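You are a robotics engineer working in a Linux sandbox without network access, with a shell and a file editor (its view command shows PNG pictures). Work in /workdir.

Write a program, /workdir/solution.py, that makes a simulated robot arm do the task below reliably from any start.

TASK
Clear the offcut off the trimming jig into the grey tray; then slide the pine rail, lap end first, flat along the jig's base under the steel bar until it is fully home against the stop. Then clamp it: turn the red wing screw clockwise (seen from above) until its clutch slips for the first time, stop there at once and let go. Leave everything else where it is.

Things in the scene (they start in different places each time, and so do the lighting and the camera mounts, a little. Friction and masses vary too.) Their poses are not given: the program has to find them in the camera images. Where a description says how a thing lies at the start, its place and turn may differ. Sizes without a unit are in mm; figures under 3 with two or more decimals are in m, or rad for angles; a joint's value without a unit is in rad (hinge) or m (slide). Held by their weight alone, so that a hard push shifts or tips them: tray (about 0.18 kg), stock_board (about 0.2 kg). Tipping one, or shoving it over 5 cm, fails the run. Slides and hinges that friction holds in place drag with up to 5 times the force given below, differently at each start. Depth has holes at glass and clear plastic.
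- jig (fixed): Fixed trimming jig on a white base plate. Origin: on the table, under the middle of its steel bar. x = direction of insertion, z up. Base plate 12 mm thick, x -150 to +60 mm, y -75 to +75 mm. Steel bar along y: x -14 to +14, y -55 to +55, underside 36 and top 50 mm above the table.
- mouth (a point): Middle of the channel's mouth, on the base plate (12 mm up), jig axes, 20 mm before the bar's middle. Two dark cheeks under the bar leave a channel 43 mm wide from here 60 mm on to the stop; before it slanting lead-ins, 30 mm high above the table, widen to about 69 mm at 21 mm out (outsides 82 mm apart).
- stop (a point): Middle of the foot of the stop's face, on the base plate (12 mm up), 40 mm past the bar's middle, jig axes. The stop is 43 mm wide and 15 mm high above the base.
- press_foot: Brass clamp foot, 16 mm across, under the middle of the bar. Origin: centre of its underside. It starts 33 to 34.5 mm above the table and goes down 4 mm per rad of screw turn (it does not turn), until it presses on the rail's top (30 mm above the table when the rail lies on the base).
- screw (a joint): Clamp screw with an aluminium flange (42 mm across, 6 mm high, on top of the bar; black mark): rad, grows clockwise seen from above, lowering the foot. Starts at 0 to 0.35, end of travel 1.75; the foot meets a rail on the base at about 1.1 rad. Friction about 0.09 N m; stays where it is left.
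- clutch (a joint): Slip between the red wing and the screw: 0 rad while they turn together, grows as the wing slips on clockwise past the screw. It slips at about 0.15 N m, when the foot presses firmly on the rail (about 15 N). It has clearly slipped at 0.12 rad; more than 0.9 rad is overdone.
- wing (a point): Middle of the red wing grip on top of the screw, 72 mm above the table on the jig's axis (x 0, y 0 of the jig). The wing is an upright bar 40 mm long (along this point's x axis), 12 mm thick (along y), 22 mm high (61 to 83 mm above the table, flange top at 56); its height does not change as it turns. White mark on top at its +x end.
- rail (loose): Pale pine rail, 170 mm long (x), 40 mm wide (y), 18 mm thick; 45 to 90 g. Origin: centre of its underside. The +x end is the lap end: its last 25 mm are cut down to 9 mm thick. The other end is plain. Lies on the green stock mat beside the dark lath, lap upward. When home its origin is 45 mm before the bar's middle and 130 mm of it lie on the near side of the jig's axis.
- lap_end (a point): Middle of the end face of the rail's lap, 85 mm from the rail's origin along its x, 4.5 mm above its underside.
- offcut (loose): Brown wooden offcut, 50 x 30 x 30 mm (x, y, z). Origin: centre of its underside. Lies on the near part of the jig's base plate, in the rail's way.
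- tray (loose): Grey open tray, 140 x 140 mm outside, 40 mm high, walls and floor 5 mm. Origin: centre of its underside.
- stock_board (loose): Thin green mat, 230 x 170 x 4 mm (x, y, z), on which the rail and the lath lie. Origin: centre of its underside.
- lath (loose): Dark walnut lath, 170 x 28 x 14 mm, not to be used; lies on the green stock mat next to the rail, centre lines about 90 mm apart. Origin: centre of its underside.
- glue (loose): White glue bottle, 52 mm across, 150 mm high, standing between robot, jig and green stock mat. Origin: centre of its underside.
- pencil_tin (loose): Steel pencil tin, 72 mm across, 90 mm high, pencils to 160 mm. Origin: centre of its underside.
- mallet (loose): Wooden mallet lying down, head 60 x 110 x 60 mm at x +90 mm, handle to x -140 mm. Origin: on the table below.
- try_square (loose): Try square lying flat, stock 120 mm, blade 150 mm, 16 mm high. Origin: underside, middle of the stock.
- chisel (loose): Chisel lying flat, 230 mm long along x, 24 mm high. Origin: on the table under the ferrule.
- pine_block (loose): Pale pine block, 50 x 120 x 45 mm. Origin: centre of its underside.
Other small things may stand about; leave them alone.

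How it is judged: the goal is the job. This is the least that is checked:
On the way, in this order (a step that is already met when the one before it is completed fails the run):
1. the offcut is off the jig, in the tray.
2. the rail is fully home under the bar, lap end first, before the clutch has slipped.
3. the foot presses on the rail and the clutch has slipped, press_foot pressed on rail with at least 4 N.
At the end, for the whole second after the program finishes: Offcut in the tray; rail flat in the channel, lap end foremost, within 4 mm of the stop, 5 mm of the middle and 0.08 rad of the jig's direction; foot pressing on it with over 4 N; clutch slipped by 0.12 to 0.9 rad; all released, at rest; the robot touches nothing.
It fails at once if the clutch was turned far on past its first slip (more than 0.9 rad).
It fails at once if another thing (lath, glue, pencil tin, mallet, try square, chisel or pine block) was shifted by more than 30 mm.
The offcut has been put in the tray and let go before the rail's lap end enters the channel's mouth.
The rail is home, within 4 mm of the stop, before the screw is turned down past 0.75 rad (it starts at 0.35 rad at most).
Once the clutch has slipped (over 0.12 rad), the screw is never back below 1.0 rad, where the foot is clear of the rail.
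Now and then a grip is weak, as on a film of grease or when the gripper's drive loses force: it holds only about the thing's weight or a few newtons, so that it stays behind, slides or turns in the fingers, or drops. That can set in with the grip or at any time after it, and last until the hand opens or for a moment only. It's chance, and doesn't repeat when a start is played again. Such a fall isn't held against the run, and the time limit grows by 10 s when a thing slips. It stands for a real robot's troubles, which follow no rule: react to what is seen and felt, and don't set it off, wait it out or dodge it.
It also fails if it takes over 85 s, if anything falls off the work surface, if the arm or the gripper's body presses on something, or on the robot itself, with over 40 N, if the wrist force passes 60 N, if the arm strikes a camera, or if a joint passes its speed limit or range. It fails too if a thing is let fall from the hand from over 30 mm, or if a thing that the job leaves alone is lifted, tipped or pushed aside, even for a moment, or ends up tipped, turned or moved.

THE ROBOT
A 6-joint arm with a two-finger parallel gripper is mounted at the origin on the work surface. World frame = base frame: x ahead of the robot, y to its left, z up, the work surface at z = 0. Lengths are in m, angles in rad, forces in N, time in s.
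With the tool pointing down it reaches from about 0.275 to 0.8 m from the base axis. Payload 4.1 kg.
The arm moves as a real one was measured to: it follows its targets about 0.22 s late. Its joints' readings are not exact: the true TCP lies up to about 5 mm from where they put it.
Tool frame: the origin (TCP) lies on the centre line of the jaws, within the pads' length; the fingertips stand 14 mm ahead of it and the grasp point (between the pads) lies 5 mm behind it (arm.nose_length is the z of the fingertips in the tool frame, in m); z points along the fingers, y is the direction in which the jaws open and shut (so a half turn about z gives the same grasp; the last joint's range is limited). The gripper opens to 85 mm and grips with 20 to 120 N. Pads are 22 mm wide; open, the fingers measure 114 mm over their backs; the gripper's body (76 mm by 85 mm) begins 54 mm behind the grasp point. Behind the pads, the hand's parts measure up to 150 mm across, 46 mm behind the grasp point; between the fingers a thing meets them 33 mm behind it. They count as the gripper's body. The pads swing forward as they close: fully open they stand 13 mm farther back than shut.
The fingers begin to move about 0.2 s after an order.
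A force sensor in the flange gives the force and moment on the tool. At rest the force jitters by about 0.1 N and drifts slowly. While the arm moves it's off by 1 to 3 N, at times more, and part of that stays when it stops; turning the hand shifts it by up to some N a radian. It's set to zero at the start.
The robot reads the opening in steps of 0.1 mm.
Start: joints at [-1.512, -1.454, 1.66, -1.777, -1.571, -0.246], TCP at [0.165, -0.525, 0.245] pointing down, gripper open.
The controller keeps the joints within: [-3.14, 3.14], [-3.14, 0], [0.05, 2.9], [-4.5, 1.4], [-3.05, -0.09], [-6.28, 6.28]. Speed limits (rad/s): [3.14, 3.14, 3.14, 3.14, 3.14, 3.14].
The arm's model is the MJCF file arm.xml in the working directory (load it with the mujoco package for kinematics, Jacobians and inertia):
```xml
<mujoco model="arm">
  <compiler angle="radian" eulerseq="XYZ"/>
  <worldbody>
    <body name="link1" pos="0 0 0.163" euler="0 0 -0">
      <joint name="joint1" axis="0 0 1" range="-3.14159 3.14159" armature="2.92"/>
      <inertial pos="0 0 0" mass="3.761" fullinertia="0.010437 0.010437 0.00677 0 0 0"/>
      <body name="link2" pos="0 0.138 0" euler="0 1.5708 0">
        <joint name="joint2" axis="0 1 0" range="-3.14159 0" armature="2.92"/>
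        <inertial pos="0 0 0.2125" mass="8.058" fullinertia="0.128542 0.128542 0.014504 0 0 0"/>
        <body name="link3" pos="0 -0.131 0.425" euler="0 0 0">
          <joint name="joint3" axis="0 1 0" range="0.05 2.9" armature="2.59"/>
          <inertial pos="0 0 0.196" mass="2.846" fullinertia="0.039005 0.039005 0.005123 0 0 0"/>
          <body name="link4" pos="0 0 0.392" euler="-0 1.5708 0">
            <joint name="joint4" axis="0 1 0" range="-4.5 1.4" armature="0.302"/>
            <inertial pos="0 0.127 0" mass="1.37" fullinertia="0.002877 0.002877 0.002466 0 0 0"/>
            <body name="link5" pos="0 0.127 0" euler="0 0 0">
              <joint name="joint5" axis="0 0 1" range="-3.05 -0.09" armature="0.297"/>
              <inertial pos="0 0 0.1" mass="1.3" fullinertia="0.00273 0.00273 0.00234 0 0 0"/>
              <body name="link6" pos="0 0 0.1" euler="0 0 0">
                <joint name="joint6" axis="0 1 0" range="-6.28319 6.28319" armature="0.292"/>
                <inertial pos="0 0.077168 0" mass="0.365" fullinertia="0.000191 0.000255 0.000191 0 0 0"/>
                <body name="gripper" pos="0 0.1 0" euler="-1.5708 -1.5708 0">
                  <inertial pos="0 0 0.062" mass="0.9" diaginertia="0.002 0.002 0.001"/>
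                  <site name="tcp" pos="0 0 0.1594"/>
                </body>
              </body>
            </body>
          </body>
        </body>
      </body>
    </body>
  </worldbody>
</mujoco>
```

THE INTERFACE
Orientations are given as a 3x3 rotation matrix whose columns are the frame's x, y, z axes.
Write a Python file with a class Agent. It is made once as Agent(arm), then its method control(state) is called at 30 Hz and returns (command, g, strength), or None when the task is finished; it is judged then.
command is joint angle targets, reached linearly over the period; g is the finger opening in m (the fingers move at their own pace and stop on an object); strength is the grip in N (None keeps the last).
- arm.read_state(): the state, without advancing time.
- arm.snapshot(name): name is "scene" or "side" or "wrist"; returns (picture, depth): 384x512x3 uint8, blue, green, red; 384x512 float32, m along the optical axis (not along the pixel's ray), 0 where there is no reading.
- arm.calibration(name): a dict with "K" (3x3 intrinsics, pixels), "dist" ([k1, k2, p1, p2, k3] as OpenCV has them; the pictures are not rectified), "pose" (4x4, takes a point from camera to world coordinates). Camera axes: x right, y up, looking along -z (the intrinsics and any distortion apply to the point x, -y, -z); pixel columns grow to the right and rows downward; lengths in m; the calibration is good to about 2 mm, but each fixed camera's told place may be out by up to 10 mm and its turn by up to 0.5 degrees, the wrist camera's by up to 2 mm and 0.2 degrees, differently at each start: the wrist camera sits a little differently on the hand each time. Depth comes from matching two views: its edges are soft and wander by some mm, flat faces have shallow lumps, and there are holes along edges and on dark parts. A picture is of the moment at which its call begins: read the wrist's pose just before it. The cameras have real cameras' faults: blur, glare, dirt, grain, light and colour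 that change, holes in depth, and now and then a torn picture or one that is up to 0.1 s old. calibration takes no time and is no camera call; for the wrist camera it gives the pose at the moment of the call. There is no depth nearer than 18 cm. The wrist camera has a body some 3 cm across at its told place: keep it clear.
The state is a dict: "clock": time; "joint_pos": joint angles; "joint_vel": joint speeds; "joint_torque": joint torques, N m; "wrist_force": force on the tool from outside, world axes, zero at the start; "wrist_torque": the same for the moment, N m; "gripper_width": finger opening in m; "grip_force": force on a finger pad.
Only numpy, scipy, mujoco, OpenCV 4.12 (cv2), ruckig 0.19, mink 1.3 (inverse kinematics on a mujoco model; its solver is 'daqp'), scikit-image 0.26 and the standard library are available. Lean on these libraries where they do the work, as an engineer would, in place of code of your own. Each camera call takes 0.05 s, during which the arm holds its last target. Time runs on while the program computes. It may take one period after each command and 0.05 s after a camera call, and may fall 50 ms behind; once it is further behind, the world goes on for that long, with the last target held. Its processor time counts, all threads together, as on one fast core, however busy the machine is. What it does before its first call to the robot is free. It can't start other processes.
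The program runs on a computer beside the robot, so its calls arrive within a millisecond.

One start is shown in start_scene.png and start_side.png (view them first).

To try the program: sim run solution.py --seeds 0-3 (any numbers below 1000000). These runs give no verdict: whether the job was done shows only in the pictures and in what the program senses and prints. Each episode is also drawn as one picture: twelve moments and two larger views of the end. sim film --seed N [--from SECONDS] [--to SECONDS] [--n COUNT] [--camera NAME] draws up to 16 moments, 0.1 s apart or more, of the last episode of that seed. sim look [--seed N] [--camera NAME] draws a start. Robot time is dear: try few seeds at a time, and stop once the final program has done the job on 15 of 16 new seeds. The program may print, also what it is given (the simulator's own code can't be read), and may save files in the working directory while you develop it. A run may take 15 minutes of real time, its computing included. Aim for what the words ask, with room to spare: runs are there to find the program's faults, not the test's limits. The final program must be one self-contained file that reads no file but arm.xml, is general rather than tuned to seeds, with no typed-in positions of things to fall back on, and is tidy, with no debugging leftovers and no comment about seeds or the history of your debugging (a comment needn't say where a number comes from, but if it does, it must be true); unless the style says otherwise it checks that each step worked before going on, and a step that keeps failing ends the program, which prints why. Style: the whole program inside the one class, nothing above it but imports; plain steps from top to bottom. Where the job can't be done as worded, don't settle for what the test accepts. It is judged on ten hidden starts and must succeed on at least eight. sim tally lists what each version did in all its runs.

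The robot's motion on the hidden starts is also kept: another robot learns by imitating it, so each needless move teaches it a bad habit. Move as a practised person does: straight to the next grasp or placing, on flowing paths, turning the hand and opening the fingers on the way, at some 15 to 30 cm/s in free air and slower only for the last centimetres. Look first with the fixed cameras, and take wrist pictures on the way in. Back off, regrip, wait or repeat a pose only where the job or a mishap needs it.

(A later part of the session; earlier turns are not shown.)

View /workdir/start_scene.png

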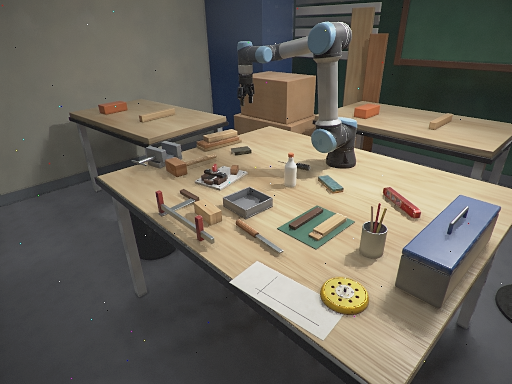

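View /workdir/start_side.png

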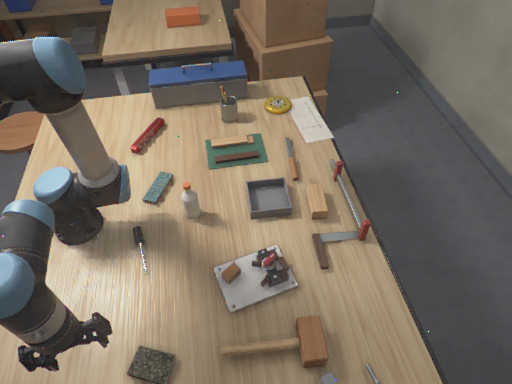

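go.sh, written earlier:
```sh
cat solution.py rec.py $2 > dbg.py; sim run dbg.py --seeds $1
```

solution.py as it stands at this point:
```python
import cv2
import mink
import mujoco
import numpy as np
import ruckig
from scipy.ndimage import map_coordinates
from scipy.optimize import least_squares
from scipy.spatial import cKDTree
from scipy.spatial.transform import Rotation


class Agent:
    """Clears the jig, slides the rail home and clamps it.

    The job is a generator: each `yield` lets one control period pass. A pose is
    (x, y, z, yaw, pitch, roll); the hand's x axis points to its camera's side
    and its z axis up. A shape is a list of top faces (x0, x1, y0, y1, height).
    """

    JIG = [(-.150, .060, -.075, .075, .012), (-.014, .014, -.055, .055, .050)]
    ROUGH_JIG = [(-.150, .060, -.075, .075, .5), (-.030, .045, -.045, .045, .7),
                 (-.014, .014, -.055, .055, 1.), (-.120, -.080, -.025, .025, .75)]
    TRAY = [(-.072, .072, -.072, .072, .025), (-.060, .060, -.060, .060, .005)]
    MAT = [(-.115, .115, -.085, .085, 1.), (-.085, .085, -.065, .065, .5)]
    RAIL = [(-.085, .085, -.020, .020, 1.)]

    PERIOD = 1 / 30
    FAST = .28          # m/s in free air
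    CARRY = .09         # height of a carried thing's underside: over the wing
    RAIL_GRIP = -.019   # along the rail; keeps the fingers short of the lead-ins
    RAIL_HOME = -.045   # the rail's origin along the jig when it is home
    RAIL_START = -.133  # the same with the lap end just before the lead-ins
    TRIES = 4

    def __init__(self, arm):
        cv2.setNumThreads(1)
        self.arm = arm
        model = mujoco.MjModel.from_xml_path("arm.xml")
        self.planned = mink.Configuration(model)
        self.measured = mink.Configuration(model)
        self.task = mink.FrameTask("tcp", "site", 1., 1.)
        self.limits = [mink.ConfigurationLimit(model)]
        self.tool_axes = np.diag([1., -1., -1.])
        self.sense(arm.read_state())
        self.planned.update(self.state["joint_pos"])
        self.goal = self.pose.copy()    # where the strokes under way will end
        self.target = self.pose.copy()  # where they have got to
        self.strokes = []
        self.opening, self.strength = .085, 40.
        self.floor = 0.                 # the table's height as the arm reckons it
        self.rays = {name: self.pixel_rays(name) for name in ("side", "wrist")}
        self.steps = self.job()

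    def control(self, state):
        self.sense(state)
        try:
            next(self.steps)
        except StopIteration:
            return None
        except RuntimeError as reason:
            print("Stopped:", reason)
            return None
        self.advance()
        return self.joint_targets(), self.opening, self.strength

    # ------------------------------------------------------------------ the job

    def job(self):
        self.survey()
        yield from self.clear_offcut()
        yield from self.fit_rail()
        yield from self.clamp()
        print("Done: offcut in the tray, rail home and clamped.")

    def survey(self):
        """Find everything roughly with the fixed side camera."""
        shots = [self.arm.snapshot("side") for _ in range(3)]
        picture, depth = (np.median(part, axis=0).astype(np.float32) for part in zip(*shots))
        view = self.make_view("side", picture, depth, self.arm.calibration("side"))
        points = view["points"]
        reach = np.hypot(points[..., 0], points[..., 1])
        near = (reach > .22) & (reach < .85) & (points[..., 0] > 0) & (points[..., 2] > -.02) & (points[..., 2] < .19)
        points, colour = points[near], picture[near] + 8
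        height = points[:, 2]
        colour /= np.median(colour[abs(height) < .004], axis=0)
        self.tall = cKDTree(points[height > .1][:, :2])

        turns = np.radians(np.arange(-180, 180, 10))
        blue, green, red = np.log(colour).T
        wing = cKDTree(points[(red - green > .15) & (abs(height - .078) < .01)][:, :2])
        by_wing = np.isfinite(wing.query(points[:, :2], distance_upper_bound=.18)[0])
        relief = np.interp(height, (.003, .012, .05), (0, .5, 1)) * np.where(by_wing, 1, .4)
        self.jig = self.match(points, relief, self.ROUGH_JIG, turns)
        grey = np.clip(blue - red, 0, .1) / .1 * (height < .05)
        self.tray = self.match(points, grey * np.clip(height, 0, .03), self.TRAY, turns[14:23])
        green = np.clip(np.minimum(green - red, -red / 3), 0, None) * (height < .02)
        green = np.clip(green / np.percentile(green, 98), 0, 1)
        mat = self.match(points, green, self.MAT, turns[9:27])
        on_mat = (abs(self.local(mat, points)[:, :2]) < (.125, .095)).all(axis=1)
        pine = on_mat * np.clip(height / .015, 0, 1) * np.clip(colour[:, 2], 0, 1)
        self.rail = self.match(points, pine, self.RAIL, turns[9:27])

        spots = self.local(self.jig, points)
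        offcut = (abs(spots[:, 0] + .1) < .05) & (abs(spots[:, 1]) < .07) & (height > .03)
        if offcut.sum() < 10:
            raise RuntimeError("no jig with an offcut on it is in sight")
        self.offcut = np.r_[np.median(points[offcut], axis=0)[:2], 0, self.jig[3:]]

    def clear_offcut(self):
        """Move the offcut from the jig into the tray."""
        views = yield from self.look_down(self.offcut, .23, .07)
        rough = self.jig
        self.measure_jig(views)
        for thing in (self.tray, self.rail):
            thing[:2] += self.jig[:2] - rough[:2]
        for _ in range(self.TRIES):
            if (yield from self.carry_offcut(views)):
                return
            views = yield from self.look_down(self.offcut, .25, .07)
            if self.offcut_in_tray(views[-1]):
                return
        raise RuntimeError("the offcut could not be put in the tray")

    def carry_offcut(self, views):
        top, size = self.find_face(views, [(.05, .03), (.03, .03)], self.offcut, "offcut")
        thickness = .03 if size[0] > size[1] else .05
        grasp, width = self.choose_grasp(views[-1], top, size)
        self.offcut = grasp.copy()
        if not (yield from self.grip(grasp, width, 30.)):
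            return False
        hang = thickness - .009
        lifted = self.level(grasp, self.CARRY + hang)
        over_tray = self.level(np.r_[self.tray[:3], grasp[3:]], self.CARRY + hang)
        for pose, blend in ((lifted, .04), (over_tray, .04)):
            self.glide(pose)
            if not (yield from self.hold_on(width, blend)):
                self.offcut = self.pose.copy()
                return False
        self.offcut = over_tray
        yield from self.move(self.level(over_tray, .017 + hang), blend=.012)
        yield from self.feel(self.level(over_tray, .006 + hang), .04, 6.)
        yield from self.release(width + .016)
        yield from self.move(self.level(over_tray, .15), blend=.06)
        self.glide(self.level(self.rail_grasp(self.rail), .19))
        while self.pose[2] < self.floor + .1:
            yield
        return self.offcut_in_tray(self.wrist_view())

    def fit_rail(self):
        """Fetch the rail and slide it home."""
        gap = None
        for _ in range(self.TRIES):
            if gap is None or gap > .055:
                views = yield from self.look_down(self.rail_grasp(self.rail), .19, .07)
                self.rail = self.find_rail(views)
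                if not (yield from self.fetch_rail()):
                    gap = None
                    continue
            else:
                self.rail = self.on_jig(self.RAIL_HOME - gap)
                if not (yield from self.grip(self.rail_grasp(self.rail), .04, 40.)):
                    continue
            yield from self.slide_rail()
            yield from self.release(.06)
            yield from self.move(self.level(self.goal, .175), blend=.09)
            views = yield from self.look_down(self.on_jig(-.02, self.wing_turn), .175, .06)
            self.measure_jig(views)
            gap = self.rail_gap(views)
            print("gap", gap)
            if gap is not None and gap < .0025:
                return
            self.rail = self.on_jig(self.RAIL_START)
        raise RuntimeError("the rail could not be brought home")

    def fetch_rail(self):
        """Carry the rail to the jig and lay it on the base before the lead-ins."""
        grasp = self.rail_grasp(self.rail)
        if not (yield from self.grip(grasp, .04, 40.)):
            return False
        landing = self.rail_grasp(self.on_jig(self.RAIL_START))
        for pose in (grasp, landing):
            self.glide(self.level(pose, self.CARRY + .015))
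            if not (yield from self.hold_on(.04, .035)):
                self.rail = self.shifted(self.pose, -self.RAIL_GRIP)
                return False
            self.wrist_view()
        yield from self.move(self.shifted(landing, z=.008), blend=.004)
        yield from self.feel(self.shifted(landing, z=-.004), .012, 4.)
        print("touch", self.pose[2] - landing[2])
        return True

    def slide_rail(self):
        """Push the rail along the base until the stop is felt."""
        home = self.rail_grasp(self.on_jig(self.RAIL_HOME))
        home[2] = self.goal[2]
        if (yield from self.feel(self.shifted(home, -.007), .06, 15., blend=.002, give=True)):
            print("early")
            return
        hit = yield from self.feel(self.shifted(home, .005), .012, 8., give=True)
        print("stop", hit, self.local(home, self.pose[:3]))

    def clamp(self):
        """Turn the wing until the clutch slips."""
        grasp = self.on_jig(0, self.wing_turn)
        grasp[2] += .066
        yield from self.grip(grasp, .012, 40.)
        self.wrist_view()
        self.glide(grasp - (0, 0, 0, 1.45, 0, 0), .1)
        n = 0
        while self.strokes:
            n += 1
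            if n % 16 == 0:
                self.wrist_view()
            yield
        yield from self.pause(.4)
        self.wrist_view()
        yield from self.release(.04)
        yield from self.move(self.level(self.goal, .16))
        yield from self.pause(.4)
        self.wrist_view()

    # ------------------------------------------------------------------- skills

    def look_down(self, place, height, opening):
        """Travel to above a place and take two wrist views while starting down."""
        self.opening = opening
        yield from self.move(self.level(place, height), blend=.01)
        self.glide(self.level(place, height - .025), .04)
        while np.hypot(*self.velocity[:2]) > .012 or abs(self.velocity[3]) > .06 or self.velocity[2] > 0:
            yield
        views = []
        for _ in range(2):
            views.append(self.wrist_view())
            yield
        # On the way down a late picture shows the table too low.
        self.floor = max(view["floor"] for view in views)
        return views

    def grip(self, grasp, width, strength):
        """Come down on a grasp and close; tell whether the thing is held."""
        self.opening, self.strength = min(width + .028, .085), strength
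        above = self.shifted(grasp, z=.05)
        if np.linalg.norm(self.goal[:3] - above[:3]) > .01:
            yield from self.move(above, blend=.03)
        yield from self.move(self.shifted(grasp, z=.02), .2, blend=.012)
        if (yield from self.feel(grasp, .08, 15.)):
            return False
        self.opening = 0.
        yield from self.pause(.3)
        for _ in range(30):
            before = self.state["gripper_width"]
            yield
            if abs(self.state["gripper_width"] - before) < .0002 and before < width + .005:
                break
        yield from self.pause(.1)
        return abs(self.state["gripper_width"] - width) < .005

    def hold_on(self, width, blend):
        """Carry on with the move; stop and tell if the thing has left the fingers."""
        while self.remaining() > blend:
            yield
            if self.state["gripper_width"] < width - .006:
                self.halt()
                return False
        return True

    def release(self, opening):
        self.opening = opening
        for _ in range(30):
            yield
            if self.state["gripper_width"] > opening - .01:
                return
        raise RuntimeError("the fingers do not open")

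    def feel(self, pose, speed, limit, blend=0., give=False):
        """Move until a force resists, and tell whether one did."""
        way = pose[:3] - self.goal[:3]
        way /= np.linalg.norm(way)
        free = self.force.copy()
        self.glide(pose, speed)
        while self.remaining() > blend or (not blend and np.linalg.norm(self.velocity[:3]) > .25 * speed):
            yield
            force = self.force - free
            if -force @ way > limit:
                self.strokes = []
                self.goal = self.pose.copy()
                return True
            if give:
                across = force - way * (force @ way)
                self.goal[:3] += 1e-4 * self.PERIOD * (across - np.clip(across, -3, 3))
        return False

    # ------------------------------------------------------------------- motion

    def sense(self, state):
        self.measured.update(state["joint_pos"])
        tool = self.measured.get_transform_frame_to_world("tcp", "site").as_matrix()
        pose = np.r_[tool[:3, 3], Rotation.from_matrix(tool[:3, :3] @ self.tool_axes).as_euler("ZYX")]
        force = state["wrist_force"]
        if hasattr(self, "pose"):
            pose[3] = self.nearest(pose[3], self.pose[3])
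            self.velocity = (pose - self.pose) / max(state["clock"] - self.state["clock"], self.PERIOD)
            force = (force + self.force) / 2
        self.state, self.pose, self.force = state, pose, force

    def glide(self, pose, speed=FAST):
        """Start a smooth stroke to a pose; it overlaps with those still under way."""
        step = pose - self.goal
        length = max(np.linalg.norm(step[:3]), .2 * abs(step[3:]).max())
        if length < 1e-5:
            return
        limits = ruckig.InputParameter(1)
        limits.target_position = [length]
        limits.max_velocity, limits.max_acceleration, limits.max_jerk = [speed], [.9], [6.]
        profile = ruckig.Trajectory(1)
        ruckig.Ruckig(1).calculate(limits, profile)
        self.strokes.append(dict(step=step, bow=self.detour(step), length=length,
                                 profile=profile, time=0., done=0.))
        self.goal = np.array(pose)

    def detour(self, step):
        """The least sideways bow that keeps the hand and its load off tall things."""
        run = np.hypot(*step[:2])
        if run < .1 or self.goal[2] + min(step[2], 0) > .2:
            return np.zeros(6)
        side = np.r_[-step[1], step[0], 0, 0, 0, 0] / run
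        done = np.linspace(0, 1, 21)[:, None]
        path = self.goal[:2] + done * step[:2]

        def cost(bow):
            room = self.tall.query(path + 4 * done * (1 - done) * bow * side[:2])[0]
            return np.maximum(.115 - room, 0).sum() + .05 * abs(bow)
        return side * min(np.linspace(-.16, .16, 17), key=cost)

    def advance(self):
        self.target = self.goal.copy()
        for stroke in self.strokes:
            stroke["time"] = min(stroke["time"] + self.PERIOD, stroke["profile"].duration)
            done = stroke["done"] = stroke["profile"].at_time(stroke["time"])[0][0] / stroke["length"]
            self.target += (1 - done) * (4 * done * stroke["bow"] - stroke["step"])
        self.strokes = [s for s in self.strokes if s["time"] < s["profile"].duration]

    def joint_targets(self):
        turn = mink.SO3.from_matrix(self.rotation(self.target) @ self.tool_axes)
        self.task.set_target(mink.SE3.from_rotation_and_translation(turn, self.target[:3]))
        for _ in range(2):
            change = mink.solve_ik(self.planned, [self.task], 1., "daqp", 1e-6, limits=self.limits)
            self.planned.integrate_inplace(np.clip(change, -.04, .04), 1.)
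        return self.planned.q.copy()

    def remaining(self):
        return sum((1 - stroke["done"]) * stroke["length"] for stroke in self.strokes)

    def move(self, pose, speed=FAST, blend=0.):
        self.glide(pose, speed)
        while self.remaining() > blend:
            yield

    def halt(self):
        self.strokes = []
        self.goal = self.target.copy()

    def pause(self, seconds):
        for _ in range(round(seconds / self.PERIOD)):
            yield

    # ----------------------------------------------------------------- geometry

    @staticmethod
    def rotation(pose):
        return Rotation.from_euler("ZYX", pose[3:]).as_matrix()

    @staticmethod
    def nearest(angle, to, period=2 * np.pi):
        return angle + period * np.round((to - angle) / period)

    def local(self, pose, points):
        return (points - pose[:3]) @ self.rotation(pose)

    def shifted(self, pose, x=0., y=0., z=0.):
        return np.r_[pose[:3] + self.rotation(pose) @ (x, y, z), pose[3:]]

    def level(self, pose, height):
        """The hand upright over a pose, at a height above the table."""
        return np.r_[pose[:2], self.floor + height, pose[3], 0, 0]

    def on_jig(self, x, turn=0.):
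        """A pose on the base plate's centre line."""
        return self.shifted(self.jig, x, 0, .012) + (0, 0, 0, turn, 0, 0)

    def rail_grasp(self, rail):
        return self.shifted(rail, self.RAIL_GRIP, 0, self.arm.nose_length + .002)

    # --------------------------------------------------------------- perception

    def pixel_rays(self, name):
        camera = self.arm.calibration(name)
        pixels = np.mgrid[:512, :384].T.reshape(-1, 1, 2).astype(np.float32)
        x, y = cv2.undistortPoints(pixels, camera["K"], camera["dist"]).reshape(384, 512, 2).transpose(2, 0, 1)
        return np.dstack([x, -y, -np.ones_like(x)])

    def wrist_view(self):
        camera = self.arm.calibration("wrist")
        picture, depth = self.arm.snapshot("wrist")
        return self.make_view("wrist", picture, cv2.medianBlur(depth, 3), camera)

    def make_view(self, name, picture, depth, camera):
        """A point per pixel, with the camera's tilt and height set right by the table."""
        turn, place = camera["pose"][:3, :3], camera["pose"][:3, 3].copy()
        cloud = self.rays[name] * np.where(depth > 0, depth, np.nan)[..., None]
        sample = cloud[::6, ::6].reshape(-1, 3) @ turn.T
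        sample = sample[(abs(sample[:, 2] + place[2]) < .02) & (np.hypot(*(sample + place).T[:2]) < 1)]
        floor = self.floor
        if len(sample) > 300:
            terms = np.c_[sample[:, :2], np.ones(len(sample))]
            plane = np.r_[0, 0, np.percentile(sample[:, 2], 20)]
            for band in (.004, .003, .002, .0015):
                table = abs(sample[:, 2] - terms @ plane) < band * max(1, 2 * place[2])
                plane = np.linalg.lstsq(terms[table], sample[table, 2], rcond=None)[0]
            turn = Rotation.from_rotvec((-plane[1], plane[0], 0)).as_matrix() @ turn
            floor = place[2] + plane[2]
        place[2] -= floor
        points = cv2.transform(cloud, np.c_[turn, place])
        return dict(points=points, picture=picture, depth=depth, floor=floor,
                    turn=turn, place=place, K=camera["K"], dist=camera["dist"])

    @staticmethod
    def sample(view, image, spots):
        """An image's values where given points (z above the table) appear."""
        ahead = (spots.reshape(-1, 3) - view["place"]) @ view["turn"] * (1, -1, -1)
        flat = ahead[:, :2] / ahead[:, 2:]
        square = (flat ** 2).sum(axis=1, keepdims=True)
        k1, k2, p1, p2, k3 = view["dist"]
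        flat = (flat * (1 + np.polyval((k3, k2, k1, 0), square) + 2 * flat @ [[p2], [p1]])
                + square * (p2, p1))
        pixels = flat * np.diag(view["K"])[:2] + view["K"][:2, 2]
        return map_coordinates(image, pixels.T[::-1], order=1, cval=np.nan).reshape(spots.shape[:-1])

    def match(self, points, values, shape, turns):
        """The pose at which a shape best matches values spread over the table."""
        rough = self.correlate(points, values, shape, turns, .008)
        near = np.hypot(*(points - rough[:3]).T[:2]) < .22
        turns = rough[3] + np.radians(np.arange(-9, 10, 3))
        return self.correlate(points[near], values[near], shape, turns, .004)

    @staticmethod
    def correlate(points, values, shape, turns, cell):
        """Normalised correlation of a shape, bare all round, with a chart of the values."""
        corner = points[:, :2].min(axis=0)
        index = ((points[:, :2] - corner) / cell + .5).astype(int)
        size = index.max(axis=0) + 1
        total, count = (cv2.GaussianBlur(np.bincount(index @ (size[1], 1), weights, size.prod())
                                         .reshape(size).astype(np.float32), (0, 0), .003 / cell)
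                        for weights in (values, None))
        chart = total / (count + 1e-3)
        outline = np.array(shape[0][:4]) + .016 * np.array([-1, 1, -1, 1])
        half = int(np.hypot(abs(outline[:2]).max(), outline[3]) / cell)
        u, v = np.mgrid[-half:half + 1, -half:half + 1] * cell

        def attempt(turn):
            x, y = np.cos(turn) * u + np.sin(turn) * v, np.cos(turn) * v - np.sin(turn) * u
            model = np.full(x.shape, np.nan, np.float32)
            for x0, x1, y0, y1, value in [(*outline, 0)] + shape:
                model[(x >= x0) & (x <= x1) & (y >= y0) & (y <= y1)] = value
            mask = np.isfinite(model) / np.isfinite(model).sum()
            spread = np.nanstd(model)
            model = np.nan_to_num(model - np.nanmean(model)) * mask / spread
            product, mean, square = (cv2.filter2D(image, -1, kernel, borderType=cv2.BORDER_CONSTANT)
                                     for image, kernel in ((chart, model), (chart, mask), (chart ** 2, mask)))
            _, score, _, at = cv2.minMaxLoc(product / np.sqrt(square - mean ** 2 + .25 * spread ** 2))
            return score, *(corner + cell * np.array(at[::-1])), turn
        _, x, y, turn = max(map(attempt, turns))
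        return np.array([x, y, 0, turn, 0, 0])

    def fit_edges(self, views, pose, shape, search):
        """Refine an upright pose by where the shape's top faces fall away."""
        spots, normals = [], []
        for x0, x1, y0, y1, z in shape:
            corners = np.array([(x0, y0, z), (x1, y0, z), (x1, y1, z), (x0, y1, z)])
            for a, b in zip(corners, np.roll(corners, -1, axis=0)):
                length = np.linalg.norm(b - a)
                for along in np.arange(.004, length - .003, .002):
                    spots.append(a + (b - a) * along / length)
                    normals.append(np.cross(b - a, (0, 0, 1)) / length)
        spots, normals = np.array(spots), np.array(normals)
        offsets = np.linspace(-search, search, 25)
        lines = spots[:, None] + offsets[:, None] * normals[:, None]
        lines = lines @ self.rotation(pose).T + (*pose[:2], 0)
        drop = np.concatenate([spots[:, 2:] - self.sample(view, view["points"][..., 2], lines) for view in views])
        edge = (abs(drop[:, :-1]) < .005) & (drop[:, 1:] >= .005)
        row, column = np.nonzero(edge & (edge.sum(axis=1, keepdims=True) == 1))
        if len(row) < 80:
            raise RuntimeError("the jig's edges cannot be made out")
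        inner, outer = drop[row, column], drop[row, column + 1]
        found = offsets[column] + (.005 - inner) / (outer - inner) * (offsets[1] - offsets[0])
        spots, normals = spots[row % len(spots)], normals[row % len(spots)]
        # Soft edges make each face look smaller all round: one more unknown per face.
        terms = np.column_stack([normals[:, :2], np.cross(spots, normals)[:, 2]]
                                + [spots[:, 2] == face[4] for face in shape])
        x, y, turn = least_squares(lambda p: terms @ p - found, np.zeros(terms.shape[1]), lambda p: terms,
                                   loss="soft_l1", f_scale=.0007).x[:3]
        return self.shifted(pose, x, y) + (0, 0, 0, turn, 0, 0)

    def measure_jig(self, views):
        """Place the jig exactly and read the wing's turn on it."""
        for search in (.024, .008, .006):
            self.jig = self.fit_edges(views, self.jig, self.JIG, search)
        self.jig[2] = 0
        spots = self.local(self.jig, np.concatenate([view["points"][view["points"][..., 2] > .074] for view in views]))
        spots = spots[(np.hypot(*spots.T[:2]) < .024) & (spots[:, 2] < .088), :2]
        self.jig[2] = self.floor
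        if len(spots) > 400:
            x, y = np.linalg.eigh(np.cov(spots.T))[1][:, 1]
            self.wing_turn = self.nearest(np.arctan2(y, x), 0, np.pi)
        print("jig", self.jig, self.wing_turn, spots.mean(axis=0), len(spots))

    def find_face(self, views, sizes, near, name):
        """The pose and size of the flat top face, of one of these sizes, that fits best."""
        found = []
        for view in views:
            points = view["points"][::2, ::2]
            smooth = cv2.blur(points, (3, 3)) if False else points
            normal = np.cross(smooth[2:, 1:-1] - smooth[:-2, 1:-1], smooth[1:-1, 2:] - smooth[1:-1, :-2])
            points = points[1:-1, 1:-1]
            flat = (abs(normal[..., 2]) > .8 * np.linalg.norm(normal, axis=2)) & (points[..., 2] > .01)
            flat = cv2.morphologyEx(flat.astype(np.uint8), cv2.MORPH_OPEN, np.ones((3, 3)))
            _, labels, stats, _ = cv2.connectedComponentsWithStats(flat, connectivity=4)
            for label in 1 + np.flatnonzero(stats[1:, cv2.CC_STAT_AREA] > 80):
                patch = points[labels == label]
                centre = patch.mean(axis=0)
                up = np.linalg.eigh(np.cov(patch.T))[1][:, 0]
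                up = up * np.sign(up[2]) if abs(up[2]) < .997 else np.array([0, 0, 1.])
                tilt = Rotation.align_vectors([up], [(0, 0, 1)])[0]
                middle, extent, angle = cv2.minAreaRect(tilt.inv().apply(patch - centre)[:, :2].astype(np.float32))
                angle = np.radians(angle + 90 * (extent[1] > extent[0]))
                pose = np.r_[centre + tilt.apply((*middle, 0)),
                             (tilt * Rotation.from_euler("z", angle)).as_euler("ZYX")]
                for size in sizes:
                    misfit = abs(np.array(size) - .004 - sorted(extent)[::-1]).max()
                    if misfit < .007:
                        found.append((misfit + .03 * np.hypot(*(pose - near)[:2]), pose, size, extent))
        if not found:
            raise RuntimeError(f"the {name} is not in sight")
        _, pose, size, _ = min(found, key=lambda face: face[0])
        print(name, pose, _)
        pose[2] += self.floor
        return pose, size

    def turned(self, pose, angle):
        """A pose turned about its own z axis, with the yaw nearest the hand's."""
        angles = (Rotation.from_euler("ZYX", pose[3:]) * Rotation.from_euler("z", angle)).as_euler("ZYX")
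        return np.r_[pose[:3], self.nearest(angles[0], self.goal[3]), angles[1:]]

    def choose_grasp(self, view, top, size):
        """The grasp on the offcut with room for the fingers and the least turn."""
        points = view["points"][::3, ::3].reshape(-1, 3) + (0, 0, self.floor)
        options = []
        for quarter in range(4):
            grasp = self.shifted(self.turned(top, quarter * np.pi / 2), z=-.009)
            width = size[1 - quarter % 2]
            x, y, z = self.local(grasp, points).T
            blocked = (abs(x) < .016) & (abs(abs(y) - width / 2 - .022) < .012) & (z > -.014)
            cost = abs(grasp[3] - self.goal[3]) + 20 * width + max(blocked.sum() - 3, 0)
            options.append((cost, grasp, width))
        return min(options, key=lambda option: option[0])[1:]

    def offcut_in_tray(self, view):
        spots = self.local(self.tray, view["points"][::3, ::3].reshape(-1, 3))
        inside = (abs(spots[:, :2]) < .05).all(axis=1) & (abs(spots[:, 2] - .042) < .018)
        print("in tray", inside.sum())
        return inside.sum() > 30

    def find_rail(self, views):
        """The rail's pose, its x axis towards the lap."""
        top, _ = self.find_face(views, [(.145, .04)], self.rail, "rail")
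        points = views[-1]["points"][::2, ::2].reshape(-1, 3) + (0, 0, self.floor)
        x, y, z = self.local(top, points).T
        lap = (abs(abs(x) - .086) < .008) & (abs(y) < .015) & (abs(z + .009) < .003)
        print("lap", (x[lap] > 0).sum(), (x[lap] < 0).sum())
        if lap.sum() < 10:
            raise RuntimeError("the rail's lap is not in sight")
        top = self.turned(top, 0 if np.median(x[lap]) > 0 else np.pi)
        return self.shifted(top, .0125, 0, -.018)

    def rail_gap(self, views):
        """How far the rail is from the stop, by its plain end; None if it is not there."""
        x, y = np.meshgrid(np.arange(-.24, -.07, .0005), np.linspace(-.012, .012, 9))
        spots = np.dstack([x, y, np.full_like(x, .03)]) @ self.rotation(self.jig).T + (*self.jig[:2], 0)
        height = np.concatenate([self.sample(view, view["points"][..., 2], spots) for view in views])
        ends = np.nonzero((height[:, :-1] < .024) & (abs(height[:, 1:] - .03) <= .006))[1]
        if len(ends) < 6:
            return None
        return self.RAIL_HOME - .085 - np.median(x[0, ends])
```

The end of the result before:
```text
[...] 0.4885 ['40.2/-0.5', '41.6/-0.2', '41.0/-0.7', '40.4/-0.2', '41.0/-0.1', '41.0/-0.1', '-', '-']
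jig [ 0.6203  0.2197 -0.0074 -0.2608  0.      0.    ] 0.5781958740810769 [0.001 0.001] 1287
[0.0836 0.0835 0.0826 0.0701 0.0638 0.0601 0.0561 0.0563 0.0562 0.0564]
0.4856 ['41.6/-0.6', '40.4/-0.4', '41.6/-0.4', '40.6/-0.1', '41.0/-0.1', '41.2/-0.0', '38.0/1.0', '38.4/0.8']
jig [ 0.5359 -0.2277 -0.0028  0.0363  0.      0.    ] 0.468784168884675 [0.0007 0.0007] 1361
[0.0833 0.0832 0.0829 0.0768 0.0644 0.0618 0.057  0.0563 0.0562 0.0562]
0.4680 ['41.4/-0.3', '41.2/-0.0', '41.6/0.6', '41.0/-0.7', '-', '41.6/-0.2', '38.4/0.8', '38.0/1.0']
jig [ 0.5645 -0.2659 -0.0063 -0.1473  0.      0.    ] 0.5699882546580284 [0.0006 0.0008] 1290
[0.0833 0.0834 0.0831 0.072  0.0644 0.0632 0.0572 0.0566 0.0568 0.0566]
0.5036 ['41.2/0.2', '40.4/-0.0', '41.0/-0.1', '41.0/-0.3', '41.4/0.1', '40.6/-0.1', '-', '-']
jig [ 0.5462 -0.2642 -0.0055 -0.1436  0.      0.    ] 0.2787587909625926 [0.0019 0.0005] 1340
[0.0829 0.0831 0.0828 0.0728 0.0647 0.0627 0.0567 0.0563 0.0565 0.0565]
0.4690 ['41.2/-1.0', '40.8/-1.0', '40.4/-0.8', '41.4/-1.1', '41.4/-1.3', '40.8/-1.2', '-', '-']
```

```bash
cd /workdir; python - <<'E'
s=open('solution.py').read()
def cut(a,b,new):
    global s
    i=s.index(a);j=s.index(b,i) if b else len(s);s=s[:i]+new+s[j:]
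cut("    JIG = [","    def __init__",'''    JIG = [(-.150, .060, -.075, .075, .012), (-.014, .014, -.055, .055, .050)]
    # How things show in the side camera's charts; the last figure is the chart's value.
    ROUGH_JIG = [(-.150, .060, -.075, .075, .5), (-.030, .045, -.045, .045, .7),
                 (-.014, .014, -.055, .055, 1.), (-.120, -.080, -.025, .025, .75)]
    ROUGH_TRAY = [(-.072, .072, -.072, .072, .025), (-.060, .060, -.060, .060, .005)]
    ROUGH_MAT = [(-.115, .115, -.085, .085, 1.), (-.085, .085, -.065, .065, .5)]
    ROUGH_RAIL = [(-.085, .085, -.020, .020, 1.)]

    PERIOD = 1 / 30
    FAST = .28          # m/s in free air
    CARRY = .09         # height of a carried thing's underside: over the wing
    RAIL_GRIP = -.019   # along the rail; keeps the fingers short of the lead-ins
    RAIL_HOME = -.045   # the rail's origin along the jig when it is home
    RAIL_START = -.133  # the same with the lap end just before the lead-ins
    FULL_TURN = 1.5     # rad; slips the clutch, but not too far, from any start of the screw
    TRIES = 4

''')
for n in ("TRAY","MAT","RAIL"): s=s.replace("self.%s, turns"%n,"self.ROUGH_%s, turns"%n)
s=s.replace('''        self.sense(arm.read_state())
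''','''        self.state = None
        self.sense(arm.read_state())
''').replace('if hasattr(self, "pose"):','if self.state is not None:')
s=s.replace('''        self.rays = {''','''        self.grip_at = self.RAIL_GRIP
        camera = arm.calibration("wrist")
        self.mount = dict(camera, place=self.local(self.pose, camera["pose"][:3, 3]),
                          turn=self.rotation(self.pose).T @ camera["pose"][:3, :3])
        self.rays = {''')
cut("    def clear_offcut","    # ------------------------------------------------------------------- motion",'''    def clear_offcut(self):
        """Move the offcut from the jig into the tray."""
        views = yield from self.look_down(self.offcut, .23, .07)
        rough = self.jig
        self.measure_jig(views)
        for thing in (self.tray, self.rail):
            thing[:2] += self.jig[:2] - rough[:2]
        for _ in range(self.TRIES):
            top, size = self.find_face(views, [(.05, .03, .03), (.03, .03, .05)], self.offcut)
            if top is not None:
                x, y, z = self.local(self.tray, self.shifted(top, z=-size[2])[:3])
                if max(abs(x), abs(y)) < .062 and z < self.floor + .025:
                    return
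                if (yield from self.carry_offcut(views[-1], top, size)):
                    return
            print("The offcut is not in the tray yet; looking again.")
            views = yield from self.look_down(self.offcut, .26, .085)
        raise RuntimeError("the offcut could not be put in the tray")

    def carry_offcut(self, view, top, size):
        """Pick the offcut up and set it down in the tray; tell whether it lies there."""
        options = [(self.shifted(self.turned(top, quarter * np.pi / 2), z=-.009), size[1 - quarter % 2])
                   for quarter in range(4)]
        options.sort(key=lambda option: abs(option[0][3] - self.goal[3]) + 20 * option[1])
        grasp, width, opening = self.first_with_room(view, options, "offcut")
        self.offcut = grasp
        yield from self.reach(grasp, opening)
        if not (yield from self.close(width, 20.)):
            return False

        hang = size[2] - .009
        over_tray = np.r_[self.tray[:3], grasp[3:]]
        for place in (grasp, over_tray):
            self.glide(self.level(place, self.CARRY + hang))
            if not (yield from self.hold_on(width, .04)):
                self.offcut = self.pose
                return False
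        self.offcut = over_tray
        yield from self.move(self.level(over_tray, .017 + hang), blend=.012)
        self.tare()
        yield from self.feel(self.level(over_tray, .0065 + hang), .04, 6.)
        yield from self.release(width + .016)

        yield from self.move(self.level(over_tray, .15), blend=.06)
        self.glide(self.level(self.rail_grasp(self.rail), .19))
        while self.pose[2] < self.floor + .1:
            yield
        if self.tray_is_filled(self.wrist_view()):
            return True
        self.halt()
        return False

    def fit_rail(self):
        """Fetch the rail, slide it home and see that it is there."""
        gap = None
        for attempt in range(self.TRIES):
            if attempt:
                print("The rail is not home yet; taking it again.")
            if gap is None or gap > .075:
                gap = None
                if not (yield from self.fetch_rail(.26 if attempt else .19)):
                    continue
            else:
                self.grip_at = self.RAIL_GRIP
                yield from self.reach(self.rail_grasp(self.on_jig(self.RAIL_HOME - gap)), .068)
                yield from self.close(.04, 25.)
            yield from self.slide_rail()
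            yield from self.release(.06)
            self.rail = self.shifted(self.goal, -self.grip_at)
            yield from self.move(self.level(self.goal, .175), blend=.09)
            views = yield from self.look_down(self.on_jig(-.02), .175, .06)
            self.measure_jig(views)
            gap = self.rail_gap(views)
            print("gap", gap) #D
            if gap is not None:
                self.rail = self.on_jig(self.RAIL_HOME - gap)
                if gap < .003:
                    return
        raise RuntimeError("the rail could not be brought home")

    def fetch_rail(self, look_height):
        """Get hold of the rail and lay it on the base before the lead-ins; tell whether it is."""
        views = yield from self.look_down(self.rail_grasp(self.rail), look_height, .068)
        rail = self.find_rail(views)
        if rail is None:
            return False
        self.rail = rail
        options = [(self.shifted(self.rail_grasp(rail), self.RAIL_GRIP - self.grip_at - back), .04)
                   for back in (0, .015, .03, .045)]
        grasp, _, opening = self.first_with_room(views[-1], options, "rail")
        self.grip_at = self.local(rail, grasp[:3])[0]
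        yield from self.reach(grasp, opening)
        if not (yield from self.close(.04, 25.)):
            return False
        x, y, z = self.local(self.on_jig(0), rail[:3])
        if -.15 < x < 0 and abs(y) < .006 and abs(z) < .003 and abs(rail[3] - self.jig[3]) < .08:
            return True

        self.glide(self.level(grasp, self.CARRY + .018))
        held = yield from self.hold_on(.04, .035)
        if held:
            self.glide(self.level(self.rail_grasp(self.on_jig(self.RAIL_START)), self.CARRY + .018))
            held = yield from self.hold_on(.04, .01, height=self.CARRY + .005)
        if held and self.rail_sag(self.arm.snapshot("wrist")[1]) > .008:
            self.halt()
            yield from self.move(self.level(grasp, self.CARRY + .018), blend=.01)
            yield from self.put_back(grasp)
            return False
        if not (held and (yield from self.hold_on(.04, .01))):
            self.rail = self.shifted(self.pose, -self.grip_at)
            return False
        return (yield from self.land_rail())

    def land_rail(self):
        """Line the rail up with the channel and lower it until it touches the base."""
        views = yield from self.sink_and_look()
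        # Play in the joints puts the hand to one side, depending on where it came from.
        seen = self.fit_edges(views, self.jig, self.JIG[:1], .008)
        aside = self.local(self.jig, self.shifted(seen, -.1)[:3])[1]
        self.jig = self.level(self.shifted(self.jig, y=aside), 0)
        self.rail = self.on_jig(self.RAIL_START)
        landing = self.rail_grasp(self.rail)
        if self.state["gripper_width"] < .034:
            return False
        sag = self.rail_sag(views[-1]["depth"])
        if sag > .008:
            yield from self.put_back(landing)
            return False
        yield from self.move(self.shifted(landing, z=.003 + max(sag, 0)), blend=.01)
        self.tare()
        yield from self.feel(self.shifted(landing, z=-.003), .008, 3.5)
        print("aside, touch", aside, self.pose[2] - landing[2]) #D
        return self.state["gripper_width"] > .034

    def put_back(self, grasp):
        """Set down a rail that has tipped in the fingers, and let go of it."""
        print("The rail has tipped in the fingers; setting it down.")
        self.tare()
        for height, speed in ((.02, .08), (.001, .02)):
            if (yield from self.feel(self.shifted(grasp, z=height), speed, 12.)):
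                break
        yield from self.release(.068)
        yield from self.move(self.level(self.goal, .15), blend=.06)

    def slide_rail(self):
        """Push the rail along the base until the stop is felt."""
        home = self.rail_grasp(self.on_jig(self.RAIL_HOME))
        home[2] = self.goal[2]
        if not (yield from self.feel(self.shifted(home, -.005), .06, 16., blend=.002, give=True)):
            yield from self.feel(self.shifted(self.goal, .01), .01, 10., give=True)
        print("stop", self.local(home, self.pose[:3])) #D

    def clamp(self):
        """Turn the wing until the clutch has slipped, let go and draw back."""
        if self.wing_turn is None:
            raise RuntimeError("the wing is not in sight")
        grasp = self.level(self.on_jig(0, self.wing_turn), .069 + self.arm.nose_length)
        yield from self.reach(grasp, .036)
        self.wing_start = grasp[3]
        self.wing_end = last = grasp[3] - self.FULL_TURN
        for _ in range(self.TRIES):
            if not (yield from self.close(.012, 45.)):
                raise RuntimeError("the fingers did not close on the wing")
            if (yield from self.turn_wing()):
                slip = self.clutch_slip()
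                print("slip", slip, self.wing_start - self.pose[3]) #D
                if slip is None or slip > .17:
                    yield from self.release(.036)
                    yield from self.move(self.level(self.goal, .15))
                    yield from self.pause(.3)
                    return
                self.wing_end = max(last, self.pose[3] - .25) if slip > .07 else last
            else:
                print("The wing has prised the fingers open; gripping it again.")
                yield from self.pause(.3)
                behind = np.arcsin(np.clip((self.state["gripper_width"] - .012) / .022, 0, 1))
                yield from self.release(.036)
                yield from self.move(self.goal + (0, 0, 0, behind, 0, 0))
        yield from self.release(.036)
        raise RuntimeError("the clutch did not slip")

    def turn_wing(self):
        """Turn until just past the step in torque that the foot makes as it lands.

        Tells whether the fingers kept their hold.
        """
        shut, begun = self.state["gripper_width"], self.pose[3]
        rate, torques = 0., []
        while self.pose[3] > self.wing_end + .03:
            rate = min(rate + 3 * self.PERIOD, .7)
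            self.goal[3] = max(self.goal[3] - rate * self.PERIOD, self.wing_end)
            yield
            if self.state["gripper_width"] > shut + .003:
                self.goal[3] = self.pose[3]
                return False
            if self.pose[3] < begun - .08:
                torques.append(self.state["wrist_torque"][2])
            if len(torques) > 7 and self.pose[3] < self.wing_start - .65:
                if np.mean(torques[-2:]) - np.mean(torques[-10:-4]) > .04:
                    self.wing_end = max(self.wing_end, self.pose[3] - .3)
        return True

    # ------------------------------------------------------------------- skills

    def look_down(self, place, height, opening):
        """Travel to above a place and look at it on the way down."""
        self.opening = opening
        if self.goal[2] < self.floor + .09:
            yield from self.move(self.level(self.goal, .15), blend=.06)
        yield from self.move(self.level(place, height), blend=.01)
        return (yield from self.sink_and_look())

    def sink_and_look(self):
        """Start down slowly and take two wrist views once the hand has stopped swinging across."""
        self.glide(self.goal - (0, 0, .025, 0, 0, 0), .04)
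        while (np.hypot(*self.velocity[:2]) > .012 or abs(self.velocity[3]) > .06
               or not -.05 < self.velocity[2] < .005):
            yield
        views = []
        for _ in range(2):
            views.append(self.wrist_view())
            yield
        # On the way down a late picture shows the table too low.
        self.floor = max(view["floor"] for view in views)
        return views

    def reach(self, grasp, opening):
        """Bring the open fingers down around a thing."""
        self.opening = opening
        yield from self.move(self.shifted(grasp, z=.05), blend=.03)
        yield from self.move(self.shifted(grasp, z=.02), .2, blend=.012)
        self.tare()
        if (yield from self.feel(grasp, .08, 15.)):
            print("The fingers touched something on the way down.")
        self.tare()

    def close(self, width, strength):
        """Close the fingers; tell whether they stopped on a thing of this width."""
        self.opening, self.strength = 0., strength
        for _ in range(30):
            before = self.state["gripper_width"]
            yield
            if abs(self.state["gripper_width"] - before) < .0002 and before < width + .005:
                break
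        yield from self.pause(.07)
        return abs(self.state["gripper_width"] - width) < .005

    def hold_on(self, width, blend, height=np.inf):
        """Carry on to near the goal, or up to a height; stop and tell if the thing is lost."""
        while self.remaining() > blend and self.pose[2] < self.floor + height:
            yield
            if self.state["gripper_width"] < width - .006:
                print("The thing has slipped out of the fingers.")
                self.halt()
                return False
        return True

    def release(self, opening):
        self.opening = opening
        for _ in range(30):
            yield
            if self.state["gripper_width"] > opening - .008:
                return
        raise RuntimeError("the fingers do not open")

    def tare(self):
        self.unloaded = self.load

    def feel(self, pose, speed, limit, blend=0., give=False):
        """Move until a force resists, and tell whether one did.

        With `give`, the hand yields to the channel's walls and floor.
        """
        way = pose[:3] - self.goal[:3]
        way /= np.linalg.norm(way) + 1e-9
        self.glide(pose, speed)
        while self.remaining() > blend or (not blend and np.linalg.norm(self.velocity[:3]) > .25 * speed):
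            yield
            force, twist = np.split(self.load - self.unloaded, [3])
            if -force @ way > limit:
                self.strokes = []
                self.goal = self.pose.copy()
                self.goal[:3] -= way * speed * .04
                return True
            if give:
                aside = .008 * (twist[0] - np.clip(twist[0], -.06, .06))
                up = 6e-5 * max(force[2] - 3, 0)
                self.goal = self.shifted(self.goal, 0, aside * self.PERIOD, up * self.PERIOD)
        return False

''')
s=s.replace('''        force = state["wrist_force"]
''','''        load = np.r_[state["wrist_force"], state["wrist_torque"][2]]
''').replace("force = (force + self.force) / 2","load = .6 * load + .4 * self.load").replace("self.state, self.pose, self.force = state, pose, force","self.state, self.pose, self.load = state, pose, load")
s=s.replace("self.shifted(rail, self.RAIL_GRIP, 0,","self.shifted(rail, self.grip_at, 0,")
s=s.replace("(.004, .003, .002, .0015)","(.003, .002, .0015, .0015)")
s=s.replace("if len(row) < 80:","if len(row) < 40:")
s=s.replace('''        x, y, turn = least_squares(lambda p: terms @ p - found, np.zeros(terms.shape[1]), lambda p: terms,
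''','''        # What the picture does not settle stays as it was.
        terms, found = np.r_[terms, .01 * np.eye(terms.shape[1])], np.r_[found, np.zeros(terms.shape[1])]
        x, y, turn = least_squares(lambda p: terms @ p - found, np.zeros(terms.shape[1]), lambda p: terms,
''')
cut("        self.jig[2] = 0\n","    def turned",'''        self.jig[2] = self.floor
        high = np.concatenate([view["points"][abs(view["points"][..., 2] - .082) < .006] for view in views])
        spots = self.local(self.jig, high)[:, :2]
        spots = spots[np.hypot(*spots.T) < .024]
        self.wing_turn = None
        if len(spots) > 300:
            x, y = np.linalg.eigh(np.cov(spots.T))[1][:, 1]
            self.wing_turn = self.nearest(np.arctan2(y, x), 0, np.pi)
        print("jig", self.jig, self.wing_turn, spots.mean(axis=0), len(spots)) #D

    def find_face(self, views, sizes, near):
        """The pose of the loose thing's top face that best fits one of these sizes, and that size."""
        best = (np.inf, None, None)
        for view in views:
            points = view["points"][::2, ::2]
            normal = np.cross(points[2:, 1:-1] - points[:-2, 1:-1], points[1:-1, 2:] - points[1:-1, :-2])
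            points = points[1:-1, 1:-1]
            flat = (abs(normal[..., 2]) > .8 * np.linalg.norm(normal, axis=2)) & (points[..., 2] > .01)
            flat = cv2.morphologyEx(flat.astype(np.uint8), cv2.MORPH_OPEN, np.ones((3, 3)))
            _, labels, stats, _ = cv2.connectedComponentsWithStats(flat, connectivity=4)
            for label in 1 + np.flatnonzero(stats[1:, cv2.CC_STAT_AREA] > 60):
                pose, extent = self.enclose(points[labels == label])
                x, y, _ = self.local(self.jig, pose[:3])
                if abs(x - .01) < .05 and abs(y) < .06 and pose[2] < .06:
                    continue  # a part of the jig
                for size in sizes:
                    misfit = abs(np.array(size[:2]) - .005 - extent).max()
                    cost = misfit + .03 * np.hypot(*(pose - near)[:2])
                    if misfit < .007 and pose[2] > size[2] - .006 and cost < best[0]:
                        best = (cost, pose + (0, 0, self.floor, 0, 0, 0), size)
        print("face", best) #D
        return best[1:]

    @staticmethod
    def enclose(patch):
        """The pose, x along the longer side, and the size of the rectangle around a flat patch."""
        centre = patch.mean(axis=0)
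        up = np.linalg.eigh(np.cov(patch.T))[1][:, 0]
        up = up * np.sign(up[2]) if abs(up[2]) < .998 else (0, 0, 1.)
        tilt = Rotation.align_vectors([up], [(0, 0, 1)])[0]
        middle, extent, angle = cv2.minAreaRect(tilt.inv().apply(patch - centre)[:, :2].astype(np.float32))
        turn = tilt * Rotation.from_euler("z", angle + 90 * (extent[1] > extent[0]), degrees=True)
        return np.r_[centre + tilt.apply((*middle, 0)), turn.as_euler("ZYX")], sorted(extent, reverse=True)

''')
cut("    def choose_grasp","    def rail_gap",'''    def first_with_room(self, view, options, name):
        """The first (grasp, width) whose fingers come down clear, and the opening for it."""
        points = view["points"][::2, ::2].reshape(-1, 3) + (0, 0, self.floor)
        for play in (.014, .007):
            for grasp, width in options:
                x, y, z = self.local(grasp, points).T
                beside = abs(y) - width / 2
                blocked = (abs(x) < .015) & (beside > .005) & (beside < play + .017) & (z > -.011)
                if blocked.sum() < 12:
                    return grasp, width, width + 2 * play
                print("blocked", blocked.sum()) #D
        raise RuntimeError(f"there is no room for the fingers around the {name}")

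    def tray_is_filled(self, view):
        spots = self.local(self.tray, view["points"][::3, ::3].reshape(-1, 3))
        return ((abs(spots[:, :2]) < .045).all(axis=1) & (abs(spots[:, 2] - .042) < .018)).sum() > 60

    def find_rail(self, views):
        """The rail's pose, its x axis towards the lap; None if it is not seen lap upward."""
        top, _ = self.find_face(views, [(.145, .04, .018)], self.rail)
        if top is None:
            return None
        points = views[-1]["points"][::2, ::2].reshape(-1, 3) + (0, 0, self.floor)
        x, y, z = self.local(top, points).T
        lap = (abs(abs(x) - .086) < .008) & (abs(y) < .015) & (abs(z + .009) < .003)
        if lap.sum() < 20:
            self.rail = self.turned(top, 0 if np.cos(top[3] - self.goal[3]) > 0 else np.pi)
            return None
        top = self.turned(top, 0 if np.median(x[lap]) > 0 else np.pi)
        return self.shifted(top, .0125, 0, -.018)

    def rail_sag(self, depth):
        """How far the held rail's front hangs below its place in the fingers.

        It is too near for depth, and the hole that it leaves narrows as it sinks.
        """
        top = .016 - self.arm.nose_length
        y, x = np.meshgrid(np.arange(-.035, .035, .0002), np.linspace(.05, .075, 11))
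        seen = self.sample(self.mount, cv2.medianBlur(depth, 5), np.dstack([x, y, np.full_like(x, top)])) > .17
        widths = .0002 * (~seen).sum(axis=1)[seen[:, 0] & seen[:, -1]]
        print("widths", widths) #D
        if len(widths) < 3:
            return 0.
        return (self.mount["place"][2] - top) * (.041 / max(np.median(widths), .01) - 1)

''')
s+='''
    def clutch_slip(self):
        """How far the flange's black mark is behind the held wing; None if it cannot be seen."""
        red = self.arm.snapshot("wrist")[0][..., 2].astype(np.float32) + 10
        angle, radius = np.meshgrid(np.arange(-.4, 1., .02), np.arange(.015, .023, .0005))
        flange = np.full_like(angle, self.floor + .056 - self.pose[2])
        ring = self.sample(self.mount, red, np.dstack([radius * np.cos(angle), radius * np.sin(angle), flange]))
        ring = cv2.blur(ring, (3, 5))
        contrast = 1 - ring[:, 9:-9] / np.minimum(ring[:, :-18], ring[:, 18:])
        _, darkest, _, (column, _) = cv2.minMaxLoc(contrast)
        print("contrast", darkest) #D
        return angle[0, column + 9] if darkest > .35 else None
'''
open('solution.py','w').write(s)
E
sh go.sh 2-5
```

```text
seed 2: ran (29.7 s, 0.37 s of it while the program computed)
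  peaks (forces smoothed over 0.04 s; joint_speed as a share of its limit): {'wrist_N': 17.52, 'joint_speed': 0.36}
  printed:
    key 0.4856
    jig [ 0.6204  0.2192 -0.0053 -0.2619  0.      0.    ] 0.6387042462333694 [-0.0027 -0.0015] 1711
    face (np.float64(0.0011970794386068533), array([0.4991, 0.2245, 0.0368, 1.4842, 0.    , 0.    ]), (0.05, 0.03, 0.03))
    face (np.float64(0.001186333684776782), array([ 0.5092, -0.2763,  0.0168,  2.7133,  0.    ,  0.    ]), (0.145, 0.04, 0.018))
    widths [0.042  0.0418 0.0412 0.0414 0.0412 0.0418 0.0414 0.0414 0.0412 0.0414 0.0412]
    widths [0.0416 0.0414 0.0416 0.0412 0.041  0.0414 0.0408 0.0414 0.0416 0.0414 0.0408]
    aside, touch -0.000505839670583425 0.0001637899359059579
    stop [-0.0002  0.     -0.0004]
    jig [ 0.6204  0.2206 -0.0058 -0.2605  0.      0.    ] 0.5874474280300781 [0.0005 0.0005] 2418
    gap 0.0009999999999998899
    contrast 0.5702707171440125
    slip 0.3200000000000006 1.4049383271423208
    Done: offcut in the tray, rail home and clamped.
seed 3: ran (28.87 s, 0.34 s of it while the program computed)
  peaks (forces smoothed over 0.04 s; joint_speed as a share of its limit): {'wrist_N': 18.86, 'joint_speed': 0.41}
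  printed:
    key 0.4680
    jig [ 0.5356 -0.2292 -0.0031  0.0393  0.      0.    ] 0.4623843399312699 [0.0004 0.0004] 2201
    face (np.float64(0.0021747510959728906), array([ 0.4311, -0.2376,  0.0389,  2.1604,  0.    ,  0.    ]), (0.05, 0.03, 0.03))
    face (np.float64(0.0009788485804224153), array([0.4912, 0.3069, 0.0157, 2.7836, 0.    , 0.    ]), (0.145, 0.04, 0.018))
    widths [0.0416 0.042  0.042  0.0422 0.042  0.0422 0.042  0.0422 0.0418 0.0416 0.0422]
    widths [0.042  0.0424 0.0414 0.0422 0.0426 0.0424 0.0418 0.0424 0.0422 0.0426 0.0418]
    aside, touch 5.382701958128836e-05 -0.0024773046715321247
    stop [ 0.001   0.0003 -0.0004]
    jig [ 0.5361 -0.2279 -0.0036  0.032   0.      0.    ] 0.47009120429168094 [0.0011 0.0008] 2486
    gap 0.0004999999999998894
    contrast 0.6677006483078003
    slip 0.2800000000000006 1.2880621015920033
    Done: offcut in the tray, rail home and clamped.
seed 4: ran (28.49 s, 0.36 s of it while the program computed)
  peaks (forces smoothed over 0.04 s; joint_speed as a share of its limit): {'wrist_N': 33.78, 'joint_speed': 0.32}
  printed:
    key 0.5036
    jig [ 0.5645 -0.2676 -0.0068 -0.1469  0.      0.    ] 0.5573274720414396 [0.0006 0.0006] 1857
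    face (np.float64(0.000937497907977991), array([ 0.476 , -0.2708,  0.0353,  0.201 ,  0.    ,  0.    ]), (0.05, 0.03, 0.03))
    face (np.float64(0.0023736507293233315), array([0.5996, 0.3007, 0.0147, 3.0494, 0.    , 0.    ]), (0.145, 0.04, 0.018))
    widths [0.0406 0.0414 0.0414 0.0412 0.0414 0.0416 0.0428 0.0408 0.0406 0.0406 0.0408]
    widths [0.0406 0.041  0.0412 0.0414 0.0412 0.0414 0.041  0.0412 0.0412 0.041  0.0412]
    aside, touch -0.00022922935658848122 0.0001092043657054953
    stop [ 0.0002  0.0003 -0.0002]
    jig [ 0.5649 -0.2662 -0.007  -0.1456  0.      0.    ] 0.5396467946041343 [0.0009 0.0007] 2435
    gap 0.0009999999999998899
    contrast 0.8519315123558044
    slip 0.26000000000000056 1.3583848745612719
    Done: offcut in the tray, rail home and clamped.
seed 5: ran (27.53 s, 0.37 s of it while the program computed)
  peaks (forces smoothed over 0.04 s; joint_speed as a share of its limit): {'wrist_N': 19.22, 'joint_speed': 0.23}
  printed:
    key 0.4690
    jig [ 0.5455 -0.2662 -0.005  -0.1448  0.      0.    ] 0.28315337116318373 [-0.0004  0.0004] 2192
    face (np.float64(0.0024567684334220285), array([ 0.4488, -0.2419,  0.0371,  3.0207,  0.    ,  0.    ]), (0.05, 0.03, 0.03))
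    face (np.float64(0.00101391902357833), array([0.5854, 0.2281, 0.0163, 2.788 , 0.    , 0.    ]), (0.145, 0.04, 0.018))
    widths [0.0412 0.0416 0.0412 0.0412 0.0408 0.041  0.0412 0.0408 0.0412 0.0418 0.0406]
    widths [0.041  0.041  0.0412 0.0414 0.041  0.0406 0.0414 0.0408 0.0416 0.0416 0.0406]
    aside, touch -0.0003265366724674254 4.427633255288041e-05
    stop [ 0.001   0.0005 -0.0003]
    jig [ 0.5462 -0.2646 -0.0055 -0.1455  0.      0.    ] 0.2723449883499871 [0.0008 0.0001] 2282
    gap -1.1102230246251565e-16
    contrast 0.7567088603973389
    slip 0.22000000000000053 1.101666550927777
    Done: offcut in the tray, rail home and clamped.
seed 2 drawn, picture: /workdir/pics/film_22_2.png
seed 3 drawn, picture: /workdir/pics/film_22_3.png
seed 4 drawn, picture: /workdir/pics/film_22_4.png
seed 5 drawn, picture: /workdir/pics/film_22_5.png
4 run
```

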